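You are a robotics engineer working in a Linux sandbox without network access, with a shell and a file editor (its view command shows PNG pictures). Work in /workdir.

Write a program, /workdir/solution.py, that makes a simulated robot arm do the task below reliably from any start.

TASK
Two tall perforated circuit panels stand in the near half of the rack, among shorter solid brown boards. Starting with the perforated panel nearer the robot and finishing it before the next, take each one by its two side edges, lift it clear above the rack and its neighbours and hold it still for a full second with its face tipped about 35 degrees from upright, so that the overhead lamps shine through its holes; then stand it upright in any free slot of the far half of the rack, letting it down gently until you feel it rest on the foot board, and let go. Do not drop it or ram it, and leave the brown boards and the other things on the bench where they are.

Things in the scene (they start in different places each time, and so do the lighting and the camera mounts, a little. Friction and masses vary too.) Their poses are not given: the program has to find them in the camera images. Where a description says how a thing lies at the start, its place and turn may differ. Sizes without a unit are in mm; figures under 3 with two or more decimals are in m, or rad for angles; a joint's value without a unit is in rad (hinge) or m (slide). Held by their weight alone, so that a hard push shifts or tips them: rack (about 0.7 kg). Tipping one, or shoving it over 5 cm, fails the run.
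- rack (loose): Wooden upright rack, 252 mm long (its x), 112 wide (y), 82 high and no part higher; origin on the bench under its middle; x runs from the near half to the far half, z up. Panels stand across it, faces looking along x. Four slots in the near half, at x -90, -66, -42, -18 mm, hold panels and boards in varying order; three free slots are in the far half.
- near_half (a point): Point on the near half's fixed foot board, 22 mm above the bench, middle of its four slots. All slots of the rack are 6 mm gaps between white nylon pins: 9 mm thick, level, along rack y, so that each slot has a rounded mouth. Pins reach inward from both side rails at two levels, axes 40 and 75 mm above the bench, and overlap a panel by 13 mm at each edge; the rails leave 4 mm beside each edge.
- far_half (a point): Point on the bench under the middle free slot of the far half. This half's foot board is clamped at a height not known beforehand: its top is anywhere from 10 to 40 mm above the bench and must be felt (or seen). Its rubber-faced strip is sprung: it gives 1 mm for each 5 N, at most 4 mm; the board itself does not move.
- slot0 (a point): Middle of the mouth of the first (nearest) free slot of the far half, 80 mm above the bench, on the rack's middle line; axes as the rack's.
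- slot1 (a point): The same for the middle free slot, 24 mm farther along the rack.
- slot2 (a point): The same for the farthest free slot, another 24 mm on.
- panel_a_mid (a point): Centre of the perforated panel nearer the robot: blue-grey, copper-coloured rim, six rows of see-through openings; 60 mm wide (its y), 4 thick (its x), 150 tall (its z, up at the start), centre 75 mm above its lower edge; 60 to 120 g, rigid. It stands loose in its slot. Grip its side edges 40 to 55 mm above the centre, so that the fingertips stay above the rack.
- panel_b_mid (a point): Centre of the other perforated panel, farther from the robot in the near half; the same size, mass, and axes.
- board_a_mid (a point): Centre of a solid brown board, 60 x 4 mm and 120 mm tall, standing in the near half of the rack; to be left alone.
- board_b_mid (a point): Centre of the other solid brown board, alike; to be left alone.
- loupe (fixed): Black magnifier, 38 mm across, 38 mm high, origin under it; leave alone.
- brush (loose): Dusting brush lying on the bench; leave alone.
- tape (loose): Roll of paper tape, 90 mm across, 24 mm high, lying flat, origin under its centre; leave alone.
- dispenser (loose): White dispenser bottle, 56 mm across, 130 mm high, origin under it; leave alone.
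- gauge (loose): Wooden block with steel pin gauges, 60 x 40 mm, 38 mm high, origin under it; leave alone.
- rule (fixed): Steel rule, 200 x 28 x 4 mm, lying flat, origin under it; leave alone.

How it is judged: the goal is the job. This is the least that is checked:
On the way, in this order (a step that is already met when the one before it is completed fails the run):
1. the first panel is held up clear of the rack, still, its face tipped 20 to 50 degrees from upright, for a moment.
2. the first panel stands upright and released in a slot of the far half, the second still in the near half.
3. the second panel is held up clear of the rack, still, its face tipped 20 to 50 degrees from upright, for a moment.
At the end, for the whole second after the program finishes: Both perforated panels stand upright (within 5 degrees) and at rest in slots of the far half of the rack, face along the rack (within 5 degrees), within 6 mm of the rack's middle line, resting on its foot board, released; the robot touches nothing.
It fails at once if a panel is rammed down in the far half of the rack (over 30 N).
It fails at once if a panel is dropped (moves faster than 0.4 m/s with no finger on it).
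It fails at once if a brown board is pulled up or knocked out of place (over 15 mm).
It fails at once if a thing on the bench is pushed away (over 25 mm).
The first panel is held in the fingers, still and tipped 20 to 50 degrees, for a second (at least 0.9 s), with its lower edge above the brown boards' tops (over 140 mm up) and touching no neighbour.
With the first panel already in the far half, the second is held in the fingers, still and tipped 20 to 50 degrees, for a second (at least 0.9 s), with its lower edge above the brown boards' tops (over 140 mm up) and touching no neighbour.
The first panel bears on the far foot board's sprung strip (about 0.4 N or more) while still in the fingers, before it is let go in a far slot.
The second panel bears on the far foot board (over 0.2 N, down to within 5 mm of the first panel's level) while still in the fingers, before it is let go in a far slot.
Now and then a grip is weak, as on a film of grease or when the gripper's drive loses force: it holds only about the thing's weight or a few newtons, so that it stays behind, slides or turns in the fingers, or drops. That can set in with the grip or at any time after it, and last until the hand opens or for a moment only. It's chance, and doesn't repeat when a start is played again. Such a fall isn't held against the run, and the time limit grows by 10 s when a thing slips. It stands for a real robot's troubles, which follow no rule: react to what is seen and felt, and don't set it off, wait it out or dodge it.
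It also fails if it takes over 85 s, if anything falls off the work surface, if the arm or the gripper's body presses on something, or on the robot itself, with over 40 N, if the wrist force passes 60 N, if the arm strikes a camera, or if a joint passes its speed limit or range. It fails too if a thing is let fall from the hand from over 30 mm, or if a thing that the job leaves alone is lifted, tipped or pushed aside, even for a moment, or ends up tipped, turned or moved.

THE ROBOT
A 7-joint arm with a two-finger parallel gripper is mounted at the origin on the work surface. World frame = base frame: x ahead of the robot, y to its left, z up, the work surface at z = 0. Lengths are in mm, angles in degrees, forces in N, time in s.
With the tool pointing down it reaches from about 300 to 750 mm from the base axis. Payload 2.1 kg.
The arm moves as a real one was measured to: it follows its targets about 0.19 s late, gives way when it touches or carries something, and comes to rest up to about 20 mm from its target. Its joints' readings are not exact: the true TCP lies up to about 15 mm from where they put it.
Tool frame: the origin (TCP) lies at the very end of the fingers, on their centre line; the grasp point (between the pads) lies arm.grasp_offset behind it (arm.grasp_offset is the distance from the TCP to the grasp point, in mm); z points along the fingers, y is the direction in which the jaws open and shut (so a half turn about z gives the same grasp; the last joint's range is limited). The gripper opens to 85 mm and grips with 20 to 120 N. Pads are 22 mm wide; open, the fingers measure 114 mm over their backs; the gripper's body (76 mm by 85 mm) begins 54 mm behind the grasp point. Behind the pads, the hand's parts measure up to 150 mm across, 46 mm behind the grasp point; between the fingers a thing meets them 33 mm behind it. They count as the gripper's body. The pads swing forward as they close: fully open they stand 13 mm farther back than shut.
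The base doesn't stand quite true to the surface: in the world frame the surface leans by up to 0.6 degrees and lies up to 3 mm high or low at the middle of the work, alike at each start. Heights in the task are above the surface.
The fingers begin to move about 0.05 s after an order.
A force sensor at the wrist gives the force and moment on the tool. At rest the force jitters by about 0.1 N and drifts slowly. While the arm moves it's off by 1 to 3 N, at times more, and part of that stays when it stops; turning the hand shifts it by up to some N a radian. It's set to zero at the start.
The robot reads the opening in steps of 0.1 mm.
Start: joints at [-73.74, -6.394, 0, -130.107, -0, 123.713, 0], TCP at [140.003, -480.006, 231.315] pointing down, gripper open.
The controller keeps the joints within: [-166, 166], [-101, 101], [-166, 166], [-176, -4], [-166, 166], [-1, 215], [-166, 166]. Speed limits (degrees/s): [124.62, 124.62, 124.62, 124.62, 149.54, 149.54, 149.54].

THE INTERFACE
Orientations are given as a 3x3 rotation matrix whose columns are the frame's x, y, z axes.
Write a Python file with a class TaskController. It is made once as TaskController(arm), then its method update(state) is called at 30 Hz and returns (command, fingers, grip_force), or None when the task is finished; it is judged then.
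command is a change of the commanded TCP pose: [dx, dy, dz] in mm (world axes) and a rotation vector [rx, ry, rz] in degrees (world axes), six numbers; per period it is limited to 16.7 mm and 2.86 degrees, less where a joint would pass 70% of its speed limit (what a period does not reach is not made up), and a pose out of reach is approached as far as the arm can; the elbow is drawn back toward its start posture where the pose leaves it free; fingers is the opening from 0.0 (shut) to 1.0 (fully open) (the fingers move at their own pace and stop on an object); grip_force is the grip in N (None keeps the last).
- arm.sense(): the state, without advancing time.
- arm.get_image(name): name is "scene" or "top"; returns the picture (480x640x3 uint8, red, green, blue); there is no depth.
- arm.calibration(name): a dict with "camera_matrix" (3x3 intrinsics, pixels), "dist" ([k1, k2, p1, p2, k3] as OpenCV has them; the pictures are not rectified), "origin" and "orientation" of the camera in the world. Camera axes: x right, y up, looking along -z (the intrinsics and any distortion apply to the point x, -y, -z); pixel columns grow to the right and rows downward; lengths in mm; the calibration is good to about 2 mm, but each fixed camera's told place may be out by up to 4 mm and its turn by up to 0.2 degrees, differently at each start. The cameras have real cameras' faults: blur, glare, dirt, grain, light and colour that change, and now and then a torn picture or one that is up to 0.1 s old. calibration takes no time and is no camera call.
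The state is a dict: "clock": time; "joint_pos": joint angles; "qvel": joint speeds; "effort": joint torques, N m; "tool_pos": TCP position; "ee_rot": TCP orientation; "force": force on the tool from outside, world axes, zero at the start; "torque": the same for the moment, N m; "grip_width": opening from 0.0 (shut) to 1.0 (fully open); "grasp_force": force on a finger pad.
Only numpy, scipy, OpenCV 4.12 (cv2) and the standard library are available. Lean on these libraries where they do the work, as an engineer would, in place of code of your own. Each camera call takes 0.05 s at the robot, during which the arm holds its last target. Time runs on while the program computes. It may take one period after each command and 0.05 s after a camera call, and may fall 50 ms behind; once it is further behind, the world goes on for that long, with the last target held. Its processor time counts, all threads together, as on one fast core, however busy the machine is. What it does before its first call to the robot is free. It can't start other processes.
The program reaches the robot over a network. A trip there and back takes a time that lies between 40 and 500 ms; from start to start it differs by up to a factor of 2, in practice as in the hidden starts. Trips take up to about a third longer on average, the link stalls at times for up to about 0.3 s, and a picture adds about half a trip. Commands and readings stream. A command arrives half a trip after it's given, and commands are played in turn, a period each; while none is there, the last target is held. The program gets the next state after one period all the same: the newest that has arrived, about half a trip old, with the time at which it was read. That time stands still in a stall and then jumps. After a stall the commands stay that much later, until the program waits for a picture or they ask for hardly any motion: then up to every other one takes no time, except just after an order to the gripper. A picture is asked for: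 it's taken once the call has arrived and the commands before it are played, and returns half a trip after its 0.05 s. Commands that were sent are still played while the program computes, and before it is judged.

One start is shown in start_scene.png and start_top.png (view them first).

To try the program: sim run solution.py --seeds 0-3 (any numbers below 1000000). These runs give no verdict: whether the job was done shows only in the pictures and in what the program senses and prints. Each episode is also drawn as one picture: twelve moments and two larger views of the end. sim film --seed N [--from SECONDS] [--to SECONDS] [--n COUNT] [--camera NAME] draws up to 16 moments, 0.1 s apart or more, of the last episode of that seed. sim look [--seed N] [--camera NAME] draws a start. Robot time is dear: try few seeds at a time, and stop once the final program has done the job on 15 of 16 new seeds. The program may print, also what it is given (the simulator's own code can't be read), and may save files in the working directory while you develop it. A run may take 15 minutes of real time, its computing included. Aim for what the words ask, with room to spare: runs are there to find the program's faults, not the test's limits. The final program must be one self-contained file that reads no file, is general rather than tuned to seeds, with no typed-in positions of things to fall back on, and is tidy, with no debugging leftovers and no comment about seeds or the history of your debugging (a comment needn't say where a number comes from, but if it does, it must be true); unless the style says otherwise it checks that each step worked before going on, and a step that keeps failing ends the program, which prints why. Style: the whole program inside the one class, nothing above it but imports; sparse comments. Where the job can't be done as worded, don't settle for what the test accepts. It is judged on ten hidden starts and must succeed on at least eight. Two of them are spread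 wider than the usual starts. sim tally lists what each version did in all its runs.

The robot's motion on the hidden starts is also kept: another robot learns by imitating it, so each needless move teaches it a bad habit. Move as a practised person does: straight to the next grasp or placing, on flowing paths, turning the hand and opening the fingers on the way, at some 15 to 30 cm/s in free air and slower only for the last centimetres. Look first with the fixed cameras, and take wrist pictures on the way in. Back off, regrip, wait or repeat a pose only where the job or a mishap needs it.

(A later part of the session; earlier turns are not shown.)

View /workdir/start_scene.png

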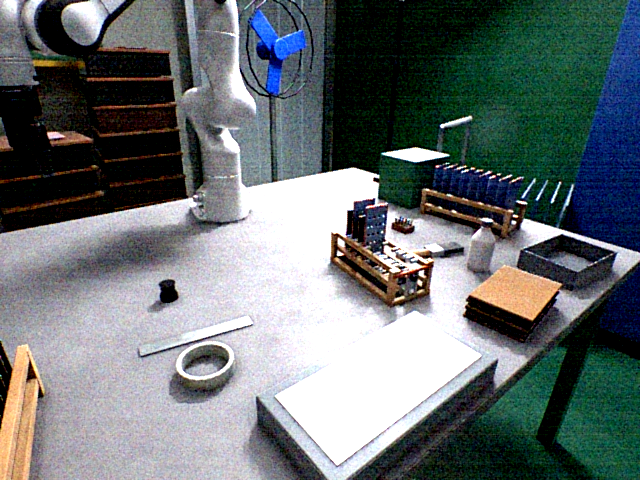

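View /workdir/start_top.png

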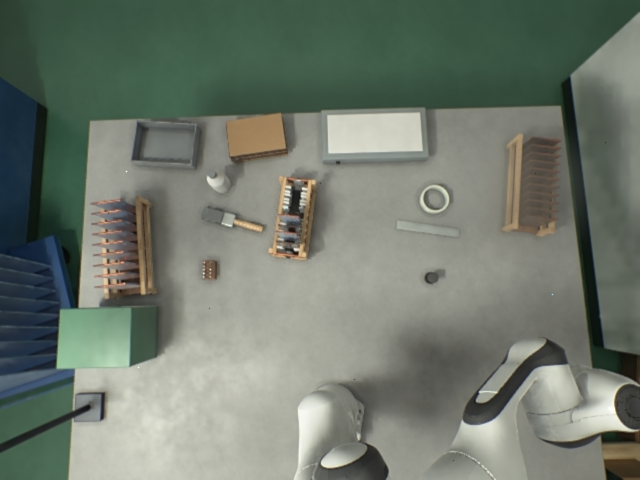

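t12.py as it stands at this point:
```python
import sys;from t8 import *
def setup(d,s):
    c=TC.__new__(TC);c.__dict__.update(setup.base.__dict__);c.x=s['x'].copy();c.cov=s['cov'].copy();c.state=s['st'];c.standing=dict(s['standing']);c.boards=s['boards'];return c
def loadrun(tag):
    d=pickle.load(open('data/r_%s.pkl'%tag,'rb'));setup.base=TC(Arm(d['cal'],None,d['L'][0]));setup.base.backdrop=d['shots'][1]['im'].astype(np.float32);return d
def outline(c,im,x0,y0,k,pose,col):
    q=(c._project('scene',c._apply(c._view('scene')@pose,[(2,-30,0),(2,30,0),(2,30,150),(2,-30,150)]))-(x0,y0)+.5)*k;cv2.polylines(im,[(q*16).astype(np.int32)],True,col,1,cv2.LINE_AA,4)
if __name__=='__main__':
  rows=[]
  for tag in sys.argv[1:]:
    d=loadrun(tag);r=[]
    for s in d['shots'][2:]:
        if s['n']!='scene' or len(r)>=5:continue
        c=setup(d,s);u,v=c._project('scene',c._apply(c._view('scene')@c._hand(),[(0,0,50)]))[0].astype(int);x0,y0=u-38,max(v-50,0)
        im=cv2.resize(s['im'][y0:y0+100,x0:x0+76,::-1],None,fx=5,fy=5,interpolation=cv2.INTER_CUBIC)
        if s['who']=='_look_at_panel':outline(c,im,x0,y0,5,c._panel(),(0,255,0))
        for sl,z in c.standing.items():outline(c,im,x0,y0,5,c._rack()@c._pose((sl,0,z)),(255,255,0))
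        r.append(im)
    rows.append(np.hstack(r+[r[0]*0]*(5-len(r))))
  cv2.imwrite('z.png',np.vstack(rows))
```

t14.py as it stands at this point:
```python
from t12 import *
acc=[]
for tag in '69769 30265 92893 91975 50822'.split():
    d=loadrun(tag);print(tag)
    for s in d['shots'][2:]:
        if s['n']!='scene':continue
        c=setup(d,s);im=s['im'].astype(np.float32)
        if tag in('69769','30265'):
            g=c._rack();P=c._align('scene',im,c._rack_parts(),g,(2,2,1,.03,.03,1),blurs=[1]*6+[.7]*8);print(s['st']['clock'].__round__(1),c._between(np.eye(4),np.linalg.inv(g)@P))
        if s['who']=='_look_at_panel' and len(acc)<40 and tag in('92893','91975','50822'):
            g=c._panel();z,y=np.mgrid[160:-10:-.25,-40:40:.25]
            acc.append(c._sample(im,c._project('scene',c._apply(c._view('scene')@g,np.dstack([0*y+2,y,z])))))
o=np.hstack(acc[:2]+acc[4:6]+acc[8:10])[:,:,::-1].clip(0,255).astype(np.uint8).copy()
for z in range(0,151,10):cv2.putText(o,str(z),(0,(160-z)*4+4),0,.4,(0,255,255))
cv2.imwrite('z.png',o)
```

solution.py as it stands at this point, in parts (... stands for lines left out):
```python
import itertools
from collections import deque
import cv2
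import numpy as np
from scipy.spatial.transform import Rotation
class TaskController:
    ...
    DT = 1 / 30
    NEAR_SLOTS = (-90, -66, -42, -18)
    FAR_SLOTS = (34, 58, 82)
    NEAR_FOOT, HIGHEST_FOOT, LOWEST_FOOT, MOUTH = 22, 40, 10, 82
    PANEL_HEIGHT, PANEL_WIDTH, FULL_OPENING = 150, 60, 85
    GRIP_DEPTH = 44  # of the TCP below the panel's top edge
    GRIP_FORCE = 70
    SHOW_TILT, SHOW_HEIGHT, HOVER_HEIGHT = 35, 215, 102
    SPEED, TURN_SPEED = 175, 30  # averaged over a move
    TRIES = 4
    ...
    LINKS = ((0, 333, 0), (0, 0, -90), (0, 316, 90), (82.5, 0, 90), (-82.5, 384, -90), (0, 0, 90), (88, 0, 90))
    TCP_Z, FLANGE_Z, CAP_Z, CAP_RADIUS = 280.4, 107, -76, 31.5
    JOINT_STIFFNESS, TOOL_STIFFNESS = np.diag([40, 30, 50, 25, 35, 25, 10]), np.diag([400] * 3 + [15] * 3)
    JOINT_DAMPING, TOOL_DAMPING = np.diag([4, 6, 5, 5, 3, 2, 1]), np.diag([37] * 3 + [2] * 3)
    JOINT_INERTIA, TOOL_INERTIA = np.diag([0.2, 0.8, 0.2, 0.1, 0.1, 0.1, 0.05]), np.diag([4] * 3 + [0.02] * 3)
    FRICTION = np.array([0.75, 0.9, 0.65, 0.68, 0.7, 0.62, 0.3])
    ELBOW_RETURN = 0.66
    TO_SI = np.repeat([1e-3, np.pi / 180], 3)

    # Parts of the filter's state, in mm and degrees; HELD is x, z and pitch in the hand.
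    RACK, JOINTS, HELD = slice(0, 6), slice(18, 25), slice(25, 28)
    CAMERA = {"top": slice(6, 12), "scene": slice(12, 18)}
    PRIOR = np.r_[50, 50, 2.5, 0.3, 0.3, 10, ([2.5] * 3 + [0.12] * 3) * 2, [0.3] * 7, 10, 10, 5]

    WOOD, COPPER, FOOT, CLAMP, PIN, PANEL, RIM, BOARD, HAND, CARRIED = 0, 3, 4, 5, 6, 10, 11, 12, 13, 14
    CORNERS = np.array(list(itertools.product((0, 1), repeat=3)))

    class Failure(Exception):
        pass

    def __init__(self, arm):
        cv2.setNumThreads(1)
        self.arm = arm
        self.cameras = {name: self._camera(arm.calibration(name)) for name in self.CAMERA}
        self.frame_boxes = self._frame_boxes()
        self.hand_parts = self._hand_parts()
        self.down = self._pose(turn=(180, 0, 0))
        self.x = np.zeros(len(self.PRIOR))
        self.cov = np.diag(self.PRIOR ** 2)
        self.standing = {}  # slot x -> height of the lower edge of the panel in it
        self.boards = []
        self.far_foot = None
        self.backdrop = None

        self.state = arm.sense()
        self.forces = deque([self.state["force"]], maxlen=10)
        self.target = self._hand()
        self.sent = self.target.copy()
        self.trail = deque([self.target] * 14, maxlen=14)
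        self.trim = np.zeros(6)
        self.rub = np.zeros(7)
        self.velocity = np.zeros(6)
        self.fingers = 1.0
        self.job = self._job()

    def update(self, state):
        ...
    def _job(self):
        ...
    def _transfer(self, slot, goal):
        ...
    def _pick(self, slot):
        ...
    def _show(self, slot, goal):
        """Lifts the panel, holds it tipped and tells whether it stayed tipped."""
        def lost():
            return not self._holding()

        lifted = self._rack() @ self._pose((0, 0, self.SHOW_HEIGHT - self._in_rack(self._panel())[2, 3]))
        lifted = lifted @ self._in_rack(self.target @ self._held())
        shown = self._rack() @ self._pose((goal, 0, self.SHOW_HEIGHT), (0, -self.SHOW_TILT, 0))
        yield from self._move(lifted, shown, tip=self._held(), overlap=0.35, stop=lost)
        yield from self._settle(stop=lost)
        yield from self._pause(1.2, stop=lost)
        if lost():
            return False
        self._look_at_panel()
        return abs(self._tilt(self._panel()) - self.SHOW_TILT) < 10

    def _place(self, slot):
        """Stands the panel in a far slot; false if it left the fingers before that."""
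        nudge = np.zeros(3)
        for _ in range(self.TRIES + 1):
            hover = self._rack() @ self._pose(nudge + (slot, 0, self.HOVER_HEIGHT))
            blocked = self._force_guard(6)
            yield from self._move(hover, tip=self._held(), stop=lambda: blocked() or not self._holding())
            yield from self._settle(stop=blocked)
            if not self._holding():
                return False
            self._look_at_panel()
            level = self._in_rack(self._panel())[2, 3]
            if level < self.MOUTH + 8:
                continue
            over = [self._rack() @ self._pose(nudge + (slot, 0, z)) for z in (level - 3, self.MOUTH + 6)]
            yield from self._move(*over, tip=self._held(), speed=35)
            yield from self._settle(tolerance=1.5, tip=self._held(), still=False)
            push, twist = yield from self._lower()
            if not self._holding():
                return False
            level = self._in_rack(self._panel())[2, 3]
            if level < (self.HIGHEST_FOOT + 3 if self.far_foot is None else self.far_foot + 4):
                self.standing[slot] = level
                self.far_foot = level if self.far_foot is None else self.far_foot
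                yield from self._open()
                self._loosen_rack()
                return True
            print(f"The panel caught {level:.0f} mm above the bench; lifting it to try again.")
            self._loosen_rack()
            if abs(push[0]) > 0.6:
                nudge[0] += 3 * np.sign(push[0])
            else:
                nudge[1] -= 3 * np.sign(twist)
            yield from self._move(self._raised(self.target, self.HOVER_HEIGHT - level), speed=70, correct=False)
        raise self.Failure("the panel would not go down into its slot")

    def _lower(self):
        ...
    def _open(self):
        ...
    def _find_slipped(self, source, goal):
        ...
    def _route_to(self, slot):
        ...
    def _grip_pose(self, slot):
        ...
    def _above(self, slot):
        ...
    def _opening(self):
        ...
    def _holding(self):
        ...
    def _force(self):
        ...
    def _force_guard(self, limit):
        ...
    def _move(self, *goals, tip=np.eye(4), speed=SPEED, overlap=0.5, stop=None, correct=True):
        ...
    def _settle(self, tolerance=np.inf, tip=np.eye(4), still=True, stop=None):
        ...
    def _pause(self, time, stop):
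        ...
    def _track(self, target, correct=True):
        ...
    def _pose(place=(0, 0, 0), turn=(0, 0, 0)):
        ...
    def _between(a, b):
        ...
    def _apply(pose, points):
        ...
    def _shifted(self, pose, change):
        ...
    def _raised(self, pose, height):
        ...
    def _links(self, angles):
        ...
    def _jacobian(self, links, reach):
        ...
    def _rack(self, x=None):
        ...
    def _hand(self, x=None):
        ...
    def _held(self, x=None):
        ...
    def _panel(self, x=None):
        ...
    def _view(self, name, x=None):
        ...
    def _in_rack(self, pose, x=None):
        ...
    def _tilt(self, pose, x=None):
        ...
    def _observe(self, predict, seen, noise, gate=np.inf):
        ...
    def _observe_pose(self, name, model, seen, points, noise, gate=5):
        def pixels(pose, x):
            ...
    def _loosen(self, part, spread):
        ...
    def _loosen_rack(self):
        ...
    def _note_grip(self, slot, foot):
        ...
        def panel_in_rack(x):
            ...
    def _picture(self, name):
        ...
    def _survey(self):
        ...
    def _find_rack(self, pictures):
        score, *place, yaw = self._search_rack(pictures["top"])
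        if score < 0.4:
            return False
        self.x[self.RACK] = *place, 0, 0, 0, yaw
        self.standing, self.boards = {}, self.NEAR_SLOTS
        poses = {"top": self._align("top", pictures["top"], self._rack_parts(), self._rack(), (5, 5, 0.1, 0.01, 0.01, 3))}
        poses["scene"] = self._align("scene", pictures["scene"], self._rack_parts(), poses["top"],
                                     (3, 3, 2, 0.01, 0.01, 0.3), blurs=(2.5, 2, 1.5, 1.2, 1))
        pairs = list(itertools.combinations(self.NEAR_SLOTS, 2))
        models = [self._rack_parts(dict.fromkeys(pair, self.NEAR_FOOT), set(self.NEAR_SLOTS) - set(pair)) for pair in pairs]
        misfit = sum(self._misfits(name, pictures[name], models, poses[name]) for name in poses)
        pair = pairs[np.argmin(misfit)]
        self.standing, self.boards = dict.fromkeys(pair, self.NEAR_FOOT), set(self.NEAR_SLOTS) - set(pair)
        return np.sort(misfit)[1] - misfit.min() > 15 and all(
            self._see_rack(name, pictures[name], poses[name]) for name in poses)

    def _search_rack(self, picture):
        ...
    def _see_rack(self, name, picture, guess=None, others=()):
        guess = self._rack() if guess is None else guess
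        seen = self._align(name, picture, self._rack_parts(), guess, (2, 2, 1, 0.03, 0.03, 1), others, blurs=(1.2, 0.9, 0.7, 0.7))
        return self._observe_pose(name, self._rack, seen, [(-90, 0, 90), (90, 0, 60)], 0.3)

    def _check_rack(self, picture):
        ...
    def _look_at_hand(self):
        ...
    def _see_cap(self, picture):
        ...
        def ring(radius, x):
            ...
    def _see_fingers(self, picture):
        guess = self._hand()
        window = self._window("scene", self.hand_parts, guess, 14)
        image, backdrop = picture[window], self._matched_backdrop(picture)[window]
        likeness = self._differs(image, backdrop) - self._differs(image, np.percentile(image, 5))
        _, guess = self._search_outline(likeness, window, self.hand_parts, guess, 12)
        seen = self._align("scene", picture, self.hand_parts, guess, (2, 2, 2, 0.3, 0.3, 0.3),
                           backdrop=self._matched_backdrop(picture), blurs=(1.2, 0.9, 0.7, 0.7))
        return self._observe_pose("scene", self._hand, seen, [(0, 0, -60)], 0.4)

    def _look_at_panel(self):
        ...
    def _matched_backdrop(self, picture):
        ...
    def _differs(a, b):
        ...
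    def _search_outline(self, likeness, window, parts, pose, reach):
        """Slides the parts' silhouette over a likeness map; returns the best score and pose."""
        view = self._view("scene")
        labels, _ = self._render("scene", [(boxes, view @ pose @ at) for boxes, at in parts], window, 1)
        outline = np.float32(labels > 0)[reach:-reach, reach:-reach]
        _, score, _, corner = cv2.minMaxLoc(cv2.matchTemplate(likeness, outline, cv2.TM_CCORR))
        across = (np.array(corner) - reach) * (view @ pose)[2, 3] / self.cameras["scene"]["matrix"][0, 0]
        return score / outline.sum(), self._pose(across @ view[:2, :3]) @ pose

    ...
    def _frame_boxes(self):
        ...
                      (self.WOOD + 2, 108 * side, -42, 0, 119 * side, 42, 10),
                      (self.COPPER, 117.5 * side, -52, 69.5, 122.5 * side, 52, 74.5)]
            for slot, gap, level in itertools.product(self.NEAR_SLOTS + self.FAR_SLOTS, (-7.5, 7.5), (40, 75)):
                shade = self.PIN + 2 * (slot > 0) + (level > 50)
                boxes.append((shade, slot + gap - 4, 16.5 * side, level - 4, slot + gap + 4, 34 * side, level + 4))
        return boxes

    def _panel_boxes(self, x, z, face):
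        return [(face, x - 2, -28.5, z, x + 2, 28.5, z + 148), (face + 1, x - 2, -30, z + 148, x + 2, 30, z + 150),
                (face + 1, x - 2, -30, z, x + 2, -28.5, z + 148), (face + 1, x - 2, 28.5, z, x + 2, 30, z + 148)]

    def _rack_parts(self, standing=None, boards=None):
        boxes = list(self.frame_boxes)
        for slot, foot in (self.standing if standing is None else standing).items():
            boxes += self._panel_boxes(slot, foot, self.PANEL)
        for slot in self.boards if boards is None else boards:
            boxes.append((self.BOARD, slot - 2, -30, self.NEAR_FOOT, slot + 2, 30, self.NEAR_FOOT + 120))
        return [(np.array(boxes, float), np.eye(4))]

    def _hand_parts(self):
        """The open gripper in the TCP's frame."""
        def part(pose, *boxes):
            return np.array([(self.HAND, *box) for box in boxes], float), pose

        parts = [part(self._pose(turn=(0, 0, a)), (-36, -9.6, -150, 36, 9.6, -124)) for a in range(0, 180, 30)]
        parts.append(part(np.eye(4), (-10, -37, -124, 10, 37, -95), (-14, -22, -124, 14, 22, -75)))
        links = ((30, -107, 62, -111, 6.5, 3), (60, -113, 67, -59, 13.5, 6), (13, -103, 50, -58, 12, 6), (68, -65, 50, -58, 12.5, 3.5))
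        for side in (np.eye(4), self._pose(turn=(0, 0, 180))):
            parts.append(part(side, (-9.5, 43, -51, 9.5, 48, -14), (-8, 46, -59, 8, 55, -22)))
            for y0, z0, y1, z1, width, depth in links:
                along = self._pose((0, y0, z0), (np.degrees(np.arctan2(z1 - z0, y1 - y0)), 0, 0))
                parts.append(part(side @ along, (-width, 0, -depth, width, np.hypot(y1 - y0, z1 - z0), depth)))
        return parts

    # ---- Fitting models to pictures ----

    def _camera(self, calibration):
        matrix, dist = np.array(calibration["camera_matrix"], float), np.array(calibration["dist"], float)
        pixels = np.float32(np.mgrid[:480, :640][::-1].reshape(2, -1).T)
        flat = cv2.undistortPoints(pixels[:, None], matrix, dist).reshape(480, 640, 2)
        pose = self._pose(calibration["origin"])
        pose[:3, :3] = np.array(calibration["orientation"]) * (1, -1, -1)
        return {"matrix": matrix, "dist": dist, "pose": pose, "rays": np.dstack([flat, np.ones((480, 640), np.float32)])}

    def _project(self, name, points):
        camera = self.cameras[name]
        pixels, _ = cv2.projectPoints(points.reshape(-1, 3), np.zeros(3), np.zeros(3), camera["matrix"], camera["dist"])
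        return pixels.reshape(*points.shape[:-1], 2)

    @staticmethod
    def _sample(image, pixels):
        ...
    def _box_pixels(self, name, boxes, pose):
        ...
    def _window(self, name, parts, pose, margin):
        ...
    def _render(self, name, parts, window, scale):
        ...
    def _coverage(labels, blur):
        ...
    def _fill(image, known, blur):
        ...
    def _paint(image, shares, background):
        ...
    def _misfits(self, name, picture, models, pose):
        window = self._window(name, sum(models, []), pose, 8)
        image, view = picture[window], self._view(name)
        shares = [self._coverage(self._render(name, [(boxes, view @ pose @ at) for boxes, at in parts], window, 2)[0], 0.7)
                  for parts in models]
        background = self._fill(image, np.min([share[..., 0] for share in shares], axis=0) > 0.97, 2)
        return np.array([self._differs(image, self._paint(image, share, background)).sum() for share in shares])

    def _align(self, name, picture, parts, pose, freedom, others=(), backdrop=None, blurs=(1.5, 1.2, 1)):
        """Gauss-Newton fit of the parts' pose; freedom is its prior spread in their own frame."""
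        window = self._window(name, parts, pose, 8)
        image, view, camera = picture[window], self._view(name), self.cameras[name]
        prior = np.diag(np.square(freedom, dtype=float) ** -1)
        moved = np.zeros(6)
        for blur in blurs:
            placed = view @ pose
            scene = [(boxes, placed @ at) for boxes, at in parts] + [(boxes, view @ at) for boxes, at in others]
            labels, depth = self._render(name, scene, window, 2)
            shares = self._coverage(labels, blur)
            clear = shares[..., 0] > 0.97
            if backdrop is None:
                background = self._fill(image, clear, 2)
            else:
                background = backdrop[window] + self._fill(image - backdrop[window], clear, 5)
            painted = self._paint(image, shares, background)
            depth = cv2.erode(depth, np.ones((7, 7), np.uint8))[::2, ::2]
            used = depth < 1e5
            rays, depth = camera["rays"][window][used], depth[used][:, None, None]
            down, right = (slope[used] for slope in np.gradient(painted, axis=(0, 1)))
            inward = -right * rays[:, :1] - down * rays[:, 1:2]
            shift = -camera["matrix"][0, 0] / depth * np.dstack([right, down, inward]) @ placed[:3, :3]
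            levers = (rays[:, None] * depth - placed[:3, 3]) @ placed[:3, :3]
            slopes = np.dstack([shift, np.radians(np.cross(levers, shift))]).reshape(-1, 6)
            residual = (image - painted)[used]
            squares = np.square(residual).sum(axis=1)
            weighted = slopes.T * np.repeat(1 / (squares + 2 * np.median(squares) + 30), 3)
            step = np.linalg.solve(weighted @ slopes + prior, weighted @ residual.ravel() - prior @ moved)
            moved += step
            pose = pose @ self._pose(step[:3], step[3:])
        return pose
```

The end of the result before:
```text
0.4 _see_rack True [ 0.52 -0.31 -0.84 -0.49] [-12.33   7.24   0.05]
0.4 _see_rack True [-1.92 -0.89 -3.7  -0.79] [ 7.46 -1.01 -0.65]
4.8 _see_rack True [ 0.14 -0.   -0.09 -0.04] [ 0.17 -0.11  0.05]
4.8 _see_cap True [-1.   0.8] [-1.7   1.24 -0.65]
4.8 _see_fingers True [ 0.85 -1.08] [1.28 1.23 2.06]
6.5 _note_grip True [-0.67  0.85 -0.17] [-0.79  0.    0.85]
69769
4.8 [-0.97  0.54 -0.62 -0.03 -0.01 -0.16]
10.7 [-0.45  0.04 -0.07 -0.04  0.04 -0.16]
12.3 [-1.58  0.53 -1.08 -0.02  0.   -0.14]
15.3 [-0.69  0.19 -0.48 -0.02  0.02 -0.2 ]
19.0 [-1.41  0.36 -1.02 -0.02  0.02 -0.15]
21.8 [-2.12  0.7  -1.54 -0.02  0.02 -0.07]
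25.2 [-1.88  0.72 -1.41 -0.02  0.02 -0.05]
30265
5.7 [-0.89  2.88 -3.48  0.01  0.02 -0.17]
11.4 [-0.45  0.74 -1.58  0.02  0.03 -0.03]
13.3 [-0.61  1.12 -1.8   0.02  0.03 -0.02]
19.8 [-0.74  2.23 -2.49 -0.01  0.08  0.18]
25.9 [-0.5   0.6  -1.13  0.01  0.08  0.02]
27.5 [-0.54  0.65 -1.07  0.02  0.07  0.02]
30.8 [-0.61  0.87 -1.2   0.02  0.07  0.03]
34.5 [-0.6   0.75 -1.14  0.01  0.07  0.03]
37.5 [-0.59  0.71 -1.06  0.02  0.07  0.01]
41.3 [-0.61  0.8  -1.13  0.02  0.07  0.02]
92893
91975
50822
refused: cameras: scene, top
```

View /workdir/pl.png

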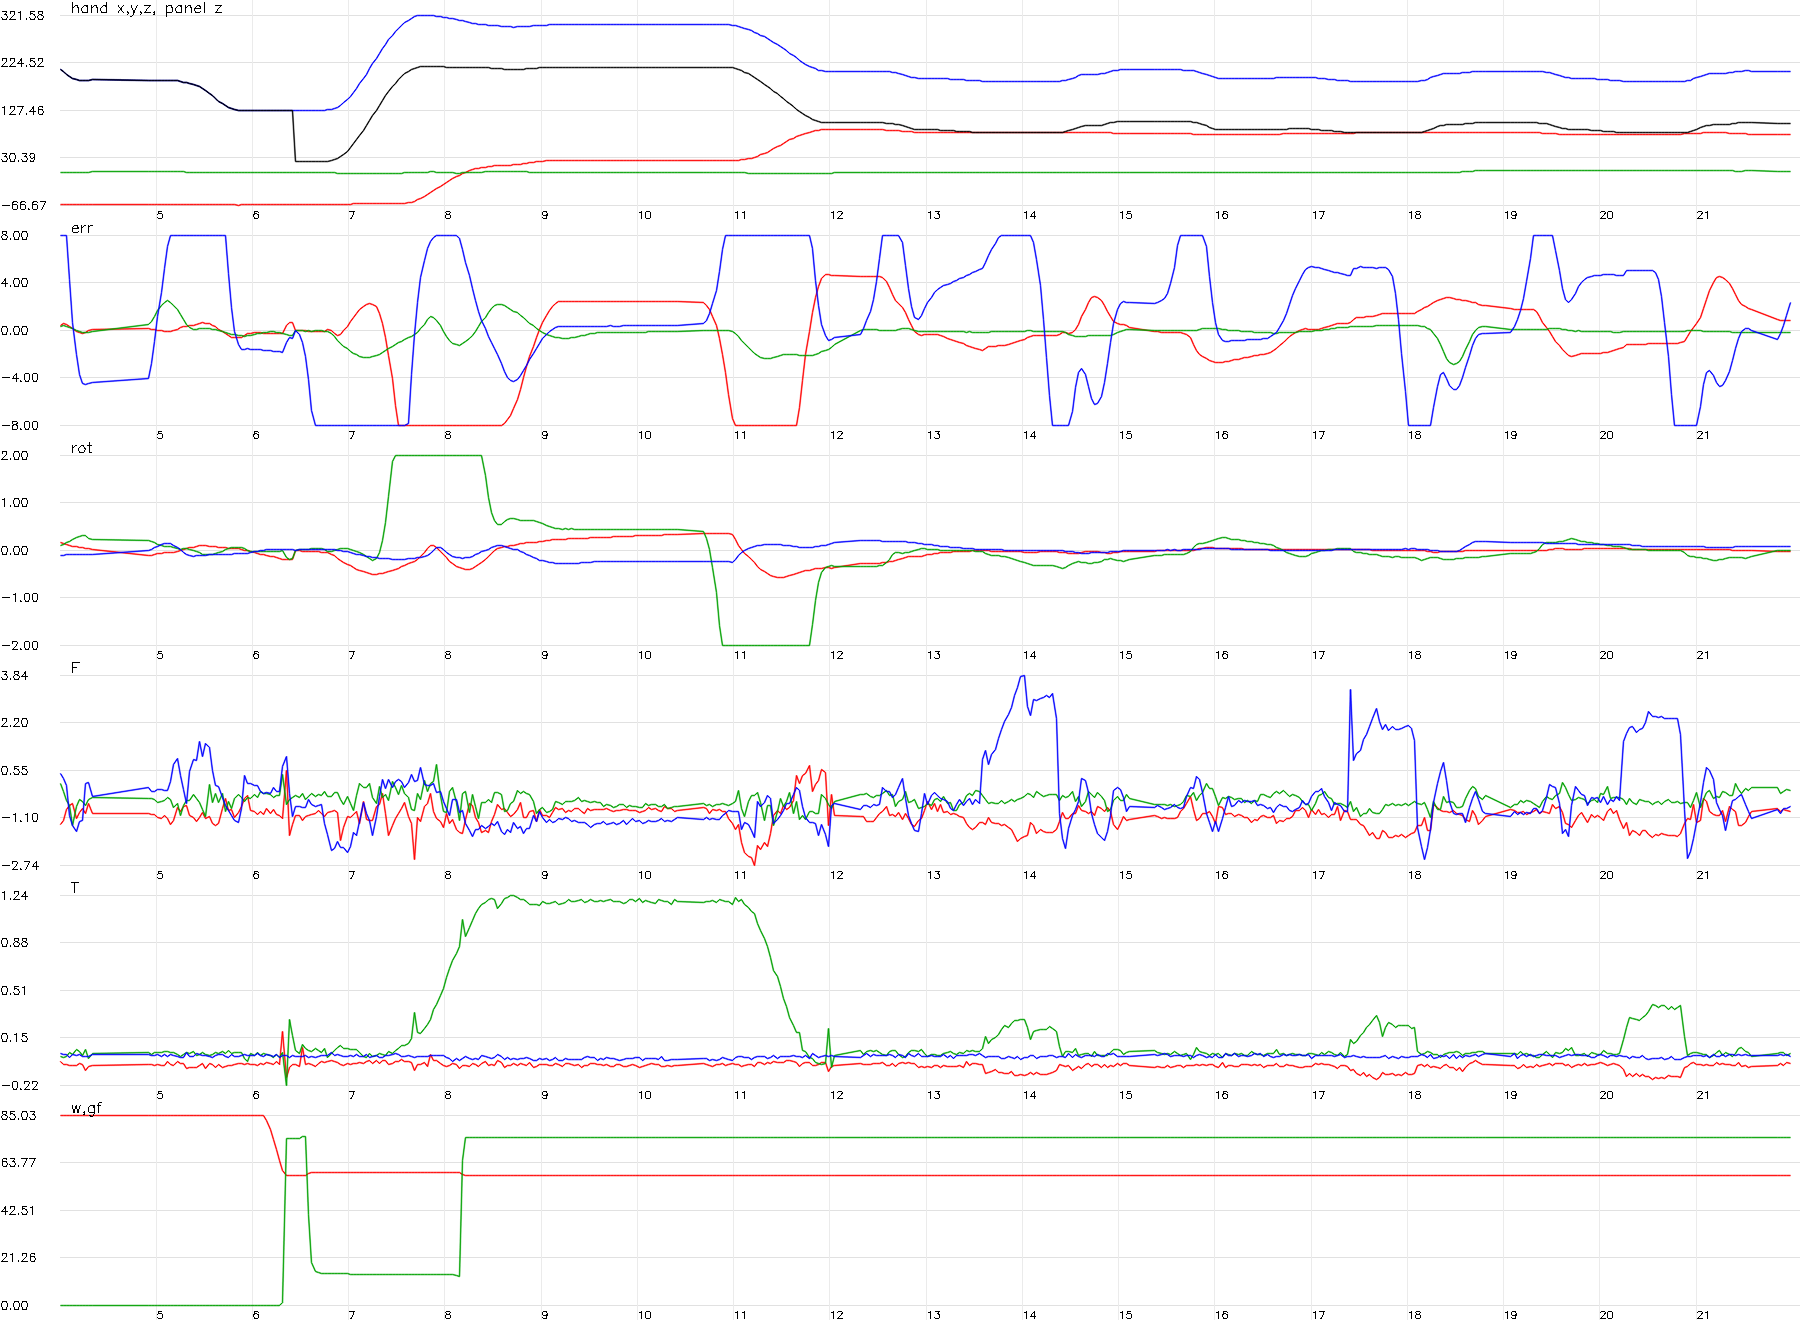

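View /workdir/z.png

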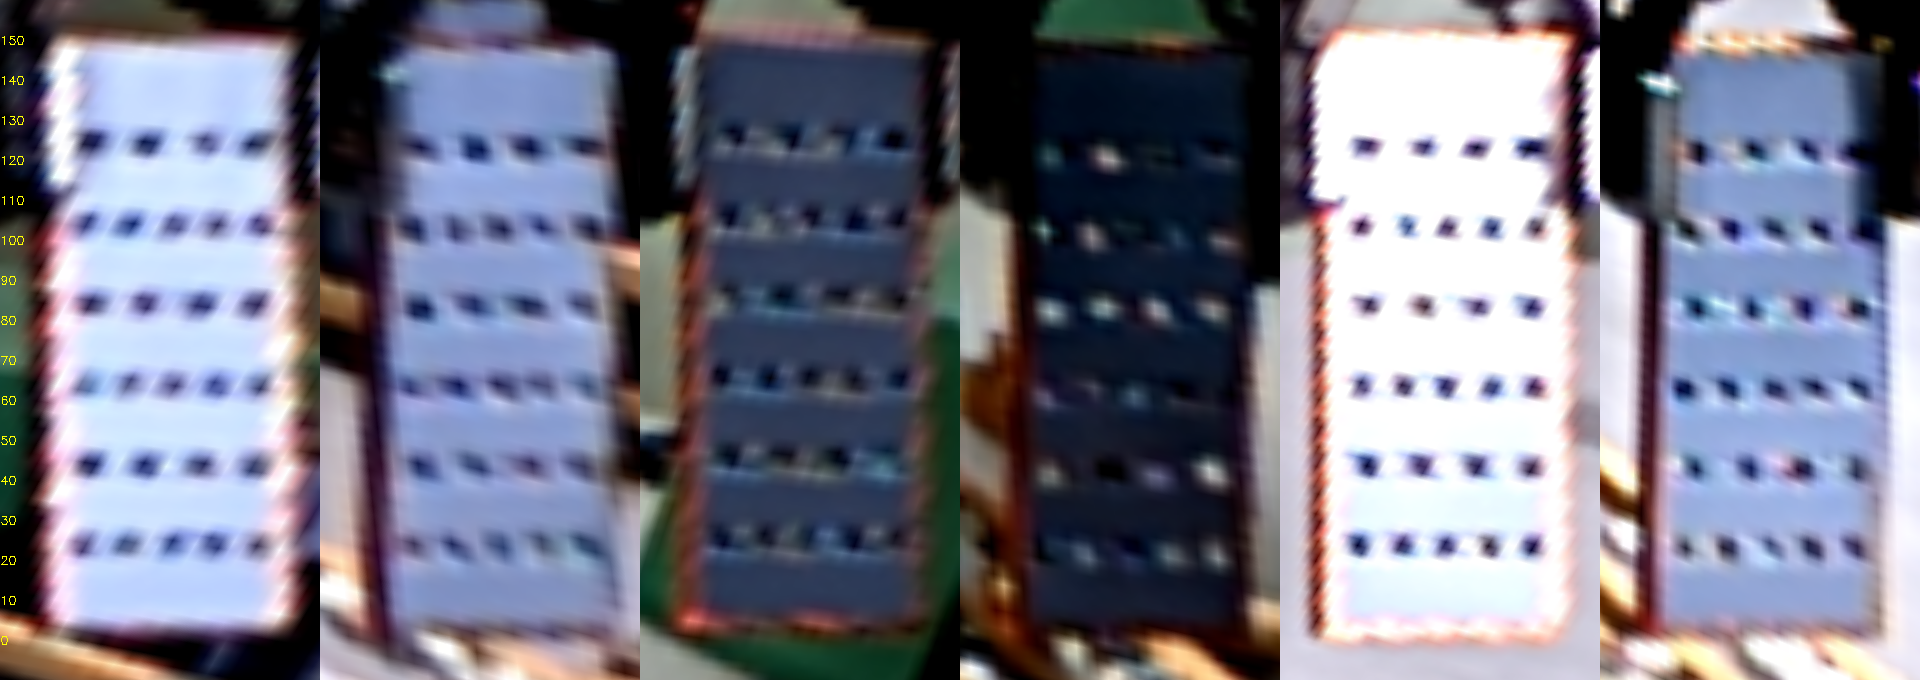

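```bash
cd /workdir; python3 - <<'E'
import re
s=open('solution.py').read()
def rep(a,b,n=1):
    global s
    assert a in s,a
    s=s.replace(a,b)
def repdef(name,new):
    global s
    m=re.search(r"(    @staticmethod\n)?    def %s\(.*?(?=\n    (def |@static|# ----)|\Z)"%name,s,re.S);assert m,name
    s=s[:m.start()]+new.strip('\n')+'\n'+s[m.end():]
rep("        self.hand_parts = self._hand_parts()\n","        self.panel_boxes = self._panel_boxes()\n")
rep("WOOD, COPPER, FOOT, CLAMP, PIN, PANEL, RIM, BOARD, HAND, CARRIED = 0, 3, 4, 5, 6, 10, 11, 12, 13, 14","WOOD, COPPER, FOOT, CLAMP, PIN, BOARD, HAND, PAD, PANEL, RIM = 0, 3, 4, 5, 6, 10, 11, 12, 13, 14\n    HOLE=[25,5.5,5,11,6.5,14,3]")
repdef("_panel_boxes",'''
    def _panel_boxes(self):
        z0,h,w5,p5,w4,p4,rim=self.HOLE
        inner=30-rim
        boxes = [(self.RIM, -2, -30, z, 2, 30, z + rim) for z in (0, 150-rim)]
        boxes += [(self.RIM, -2, y, rim, 2, y + rim, 150-rim) for y in (-30, inner)]
        below = rim
        for row in range(6):
            count, pitch, width = (4, p4, w4) if row % 2 else (5, p5, w5)
            holes = (np.arange(count) - (count - 1) / 2) * pitch
            low, high = z0 + 20 * row - h/2, z0 + 20 * row + h/2
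            boxes.append((self.PANEL, -2, -inner, below, 2, inner, low))
            boxes += [(self.PANEL, -2, a, low, 2, b, high) for a, b in zip([-inner, *holes + width / 2], [*holes - width / 2, inner])]
            below = high
        return np.array(boxes + [(self.PANEL, -2, -inner, below, 2, inner, 150-rim)], float)
''')
repdef("_rack_parts",'''
    def _rack_parts(self, standing=None, boards=None):
        boards = [(self.BOARD, slot - 2, -30, self.NEAR_FOOT, slot + 2, 30, self.NEAR_FOOT + 120)
                  for slot in (self.boards if boards is None else boards)]
        return [(np.array(self.frame_boxes + boards, float), np.eye(4))] + self._standing_parts(standing)

    def _standing_parts(self, standing=None):
        """Each panel gets materials of its own, as each is lit differently."""
        return [(self.panel_boxes + np.eye(7)[0] * 2 * (n + 1), self._pose((slot, 0, foot)))
                for n, (slot, foot) in enumerate((self.standing if standing is None else standing).items())]
''')
repdef("_hand_parts",'''
    def _hand_parts(self):
        """The gripper at its present opening, in the TCP's frame."""
        def part(pose, *boxes):
            return np.array([(self.HAND, *box) for box in boxes], float), pose

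        parts = [part(self._pose(turn=(0, 0, a)), (-36, -9.6, -150, 36, 9.6, -124)) for a in range(0, 180, 30)]
        parts.append(part(np.eye(4), (-10, -37, -124, 10, 37, -95), (-14, -22, -124, 14, 22, -75)))
        # The linkage's joints are complex numbers, y + iz.
        crank = 37 + 44j
        reach = crank.real - (self.FULL_OPENING - self._opening()) / 2
        swing = complex(reach, np.sqrt(abs(crank) ** 2 - reach ** 2)) / crank
        shift = crank * (swing - 1)
        knuckle, heel, finger = 30 - 107j + (30 - 5j) * swing, 67 - 60j + shift, 50 - 58j + shift
        links = ((30 - 107j, knuckle, 6.5, 3), (knuckle, heel, 13.5, 6), (13 - 103j, finger, 12, 6), (heel - 4j, finger, 12.5, 3.5))
        for side in (np.eye(4), self._pose(turn=(0, 0, 180))):
            tip = side @ self._pose((0, shift.real, shift.imag))
            parts += [part(tip, (-8, 46, -59, 8, 55, -22)), (np.array([(self.PAD, -10, 43, -51, 10, 48, -14.0)]), tip)]
            for a, b, width, depth in links:
                along = self._pose((0, a.real, a.imag), (np.angle(b - a, deg=True), 0, 0))
                parts.append(part(side @ along, (-width, 0, -depth, width, abs(b - a), depth)))
        return parts

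    @staticmethod
    def _placed(parts, pose):
        return [(boxes, pose @ at) for boxes, at in parts]
''')
rep("        guess = self._hand()\n","        guess, parts = self._hand(), self._hand_parts()\n")
rep("self.hand_parts","parts")
rep("[(boxes, view @ pose @ at) for boxes, at in parts]","self._placed(parts, view @ pose)")
rep("scene = [(boxes, placed @ at) for boxes, at in parts] + [(boxes, view @ at) for boxes, at in others]","scene = self._placed(parts, placed) + self._placed(others, view)")
rep("backdrop=None, blurs=(1.5, 1.2, 1)):","backdrop=None, blur=1.2):")
rep("        for blur in blurs:\n","        for _ in range(12):\n")
rep("""            moved += step
            pose = pose @ self._pose(step[:3], step[3:])
""","""            step *= self.RELAX
            moved += step
            pose = pose @ self._pose(step[:3], step[3:])
            if blur == self.BLUR and np.sqrt(np.mean((slopes @ step) ** 2) / np.mean(down ** 2 + right ** 2)) < 0.025:
                break
            blur = max(0.75 * blur, self.BLUR)
""")
rep("    TRIES = 4\n","    TRIES = 4\n    BLUR, RELAX = 0.7, 1.3\n")
rep("blurs=(2.5, 2, 1.5, 1.2, 1)","blur=2.5");rep(", blurs=(1.2, 0.9, 0.7, 0.7)","")
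rep("""            depth = cv2.erode(depth, np.ones((7, 7), np.uint8))[::2, ::2]
""","""            if others:
                depth[~np.isin((labels - 1) // 3, np.concatenate([boxes[:, 0] for boxes, _ in parts]))] = np.inf
            depth = cv2.erode(depth, np.ones((7, 7), np.uint8))[::2, ::2]
""")
open('solution.py','w').write(s)
E
cat > t15.py <<'E'
from t12 import *
from multiprocessing import Pool
S=[]
for tag in '69769 30265 92893 91975 50822'.split():
    d=loadrun(tag);n=0
    for s in d['shots'][2:]:
        if s['who']=='_look_at_panel' and n<4:
            n+=1;c=setup(d,s);im=s['im'].astype(np.float32);S.append((c,im,c._matched_backdrop(im),tag))
def go(a):
    k,H,P,ret=a;c,im,bd,tag=S[k];c.HOLE=H;parts=[(c._panel_boxes(),np.eye(4))];oth=c._placed(c._hand_parts(),c._hand())+c._placed(c._rack_parts(),c._rack())
    if ret:return c._align('scene',im,parts,P,(5,.1,5,.02,3,.02),oth,bd)
    w=c._window('scene',parts,P,6);v=c._view('scene');sh=c._coverage(c._render('scene',c._placed(parts,v@P)+c._placed(oth,v),w,2)[0],.6);p=c._paint(im[w],sh,bd[w])
    return c._differs(im[w],p).sum(),im[w],p
H=list(TC.HOLE);P=[s[0]._panel() for s in S];N=range(len(S))
with Pool(4) as pool:
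  for st in(1,.5,.5):
    P=pool.map(go,[(k,H,P[k],1) for k in N]);F=lambda H:sum(r[0] for r in pool.map(go,[(k,H,P[k],0) for k in N]));cur=F(H)
    for i in range(7):
      for s in(st,-st):
        G=list(H);G[i]+=s;v=F(G)
        if v<cur:H,cur=G,v;break
    print(H,cur)
for k in N:
    c=S[k][0];g=c._panel();px=lambda P:c._project('scene',c._apply(c._view('scene')@P,[(0,0,0),(0,0,125)])).ravel();print(S[k][3],c._between(np.eye(4),np.linalg.inv(g)@P[k]),px(P[k])-px(g))
z=lambda x:cv2.resize(x.clip(0,255).astype(np.uint8),(236,480),interpolation=cv2.INTER_CUBIC)
R=[go((k,H,P[k],0)) for k in(0,1,4,5,6,7,9,11,13,15,16,19)]
cv2.imwrite('z.png',np.vstack([np.hstack([z(x) for r in R[i:i+4] for x in r[1:]]) for i in(0,4,8)])[:,:,::-1])
E
OMP_NUM_THREADS=1 python3 t15.py
```

View /workdir/z.png

```text
[24, 5.5, 5, 11, 6.5, 14, 4] 28611.908
[24, 5.0, 4.5, 11, 7.0, 13.5, 4] 28532.773
[23.5, 5.0, 5.0, 11, 7.0, 13.5, 4] 28482.037
69769 [-8.16  0.17  0.08 -0.01  5.44  0.01] [-1.93  1.13  0.98 -0.66]
69769 [-7.06  0.2  -2.45  0.01  4.99  0.02] [-1.9  -0.72  1.27  2.52]
69769 [-6.97  0.11 -0.42  0.02  5.81  0.01] [-1.86 -1.67  1.77  1.8 ]
69769 [-6.38  0.16 -0.11  0.01  5.59  0.02] [-1.7  -1.68  1.86  1.61]
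30265 [-3.56  0.05 -1.87 -0.    2.27  0.03] [-0.98  1.53  0.95  0.48]
30265 [-4.93  0.04 -2.96  0.    5.21  0.02] [-2.19  0.72  2.77  2.12]
30265 [-2.03  0.03 -0.69 -0.   -0.14  0.03] [-0.58  0.69 -0.63  0.85]
30265 [ 2.4   0.04  3.32  0.   -2.37  0.02] [ 1.07 -1.15 -1.06 -1.67]
92893 [ 2.49  0.09 -0.35 -0.02 -0.4  -0.01] [ 0.93 -0.34  0.6  -0.26]
92893 [ 3.46  0.14  1.29 -0.    0.19  0.02] [ 1.33 -0.1   1.59 -0.29]
92893 [ 0.61  0.08  0.15 -0.02 -0.37  0.  ] [ 0.18 -0.19 -0.04 -0.02]
92893 [ 2.59  0.02  2.31 -0.   -0.17 -0.  ] [ 0.93 -0.64  0.86 -0.9 ]
91975 [ 2.09  0.18  1.42 -0.03  0.22  0.01] [ 0.44 -1.06  0.54 -1.28]
91975 [ 2.53  0.14  0.4  -0.01  1.41  0.03] [0.8  0.29 1.84 0.58]
91975 [ 1.62  0.11  1.84 -0.02 -0.35  0.01] [ 0.19 -1.13  0.01 -1.02]
91975 [ 4.09  0.09 -0.14  0.   -0.42  0.01] [1.1  0.75 0.93 0.46]
50822 [ 0.63  0.18 -0.06 -0.02  0.27  0.02] [ 0.32 -0.12  0.51 -0.33]
50822 [-0.55  0.22 -0.31 -0.    1.71  0.04] [-0.13 -0.01  1.52  0.69]
50822 [ 1.91  0.08 -0.08  0.   -0.22  0.01] [ 0.66 -0.35  0.45 -0.36]
50822 [ 3.23  0.18  0.07  0.   -0.92  0.02] [1.28 0.57 0.57 0.12]
```

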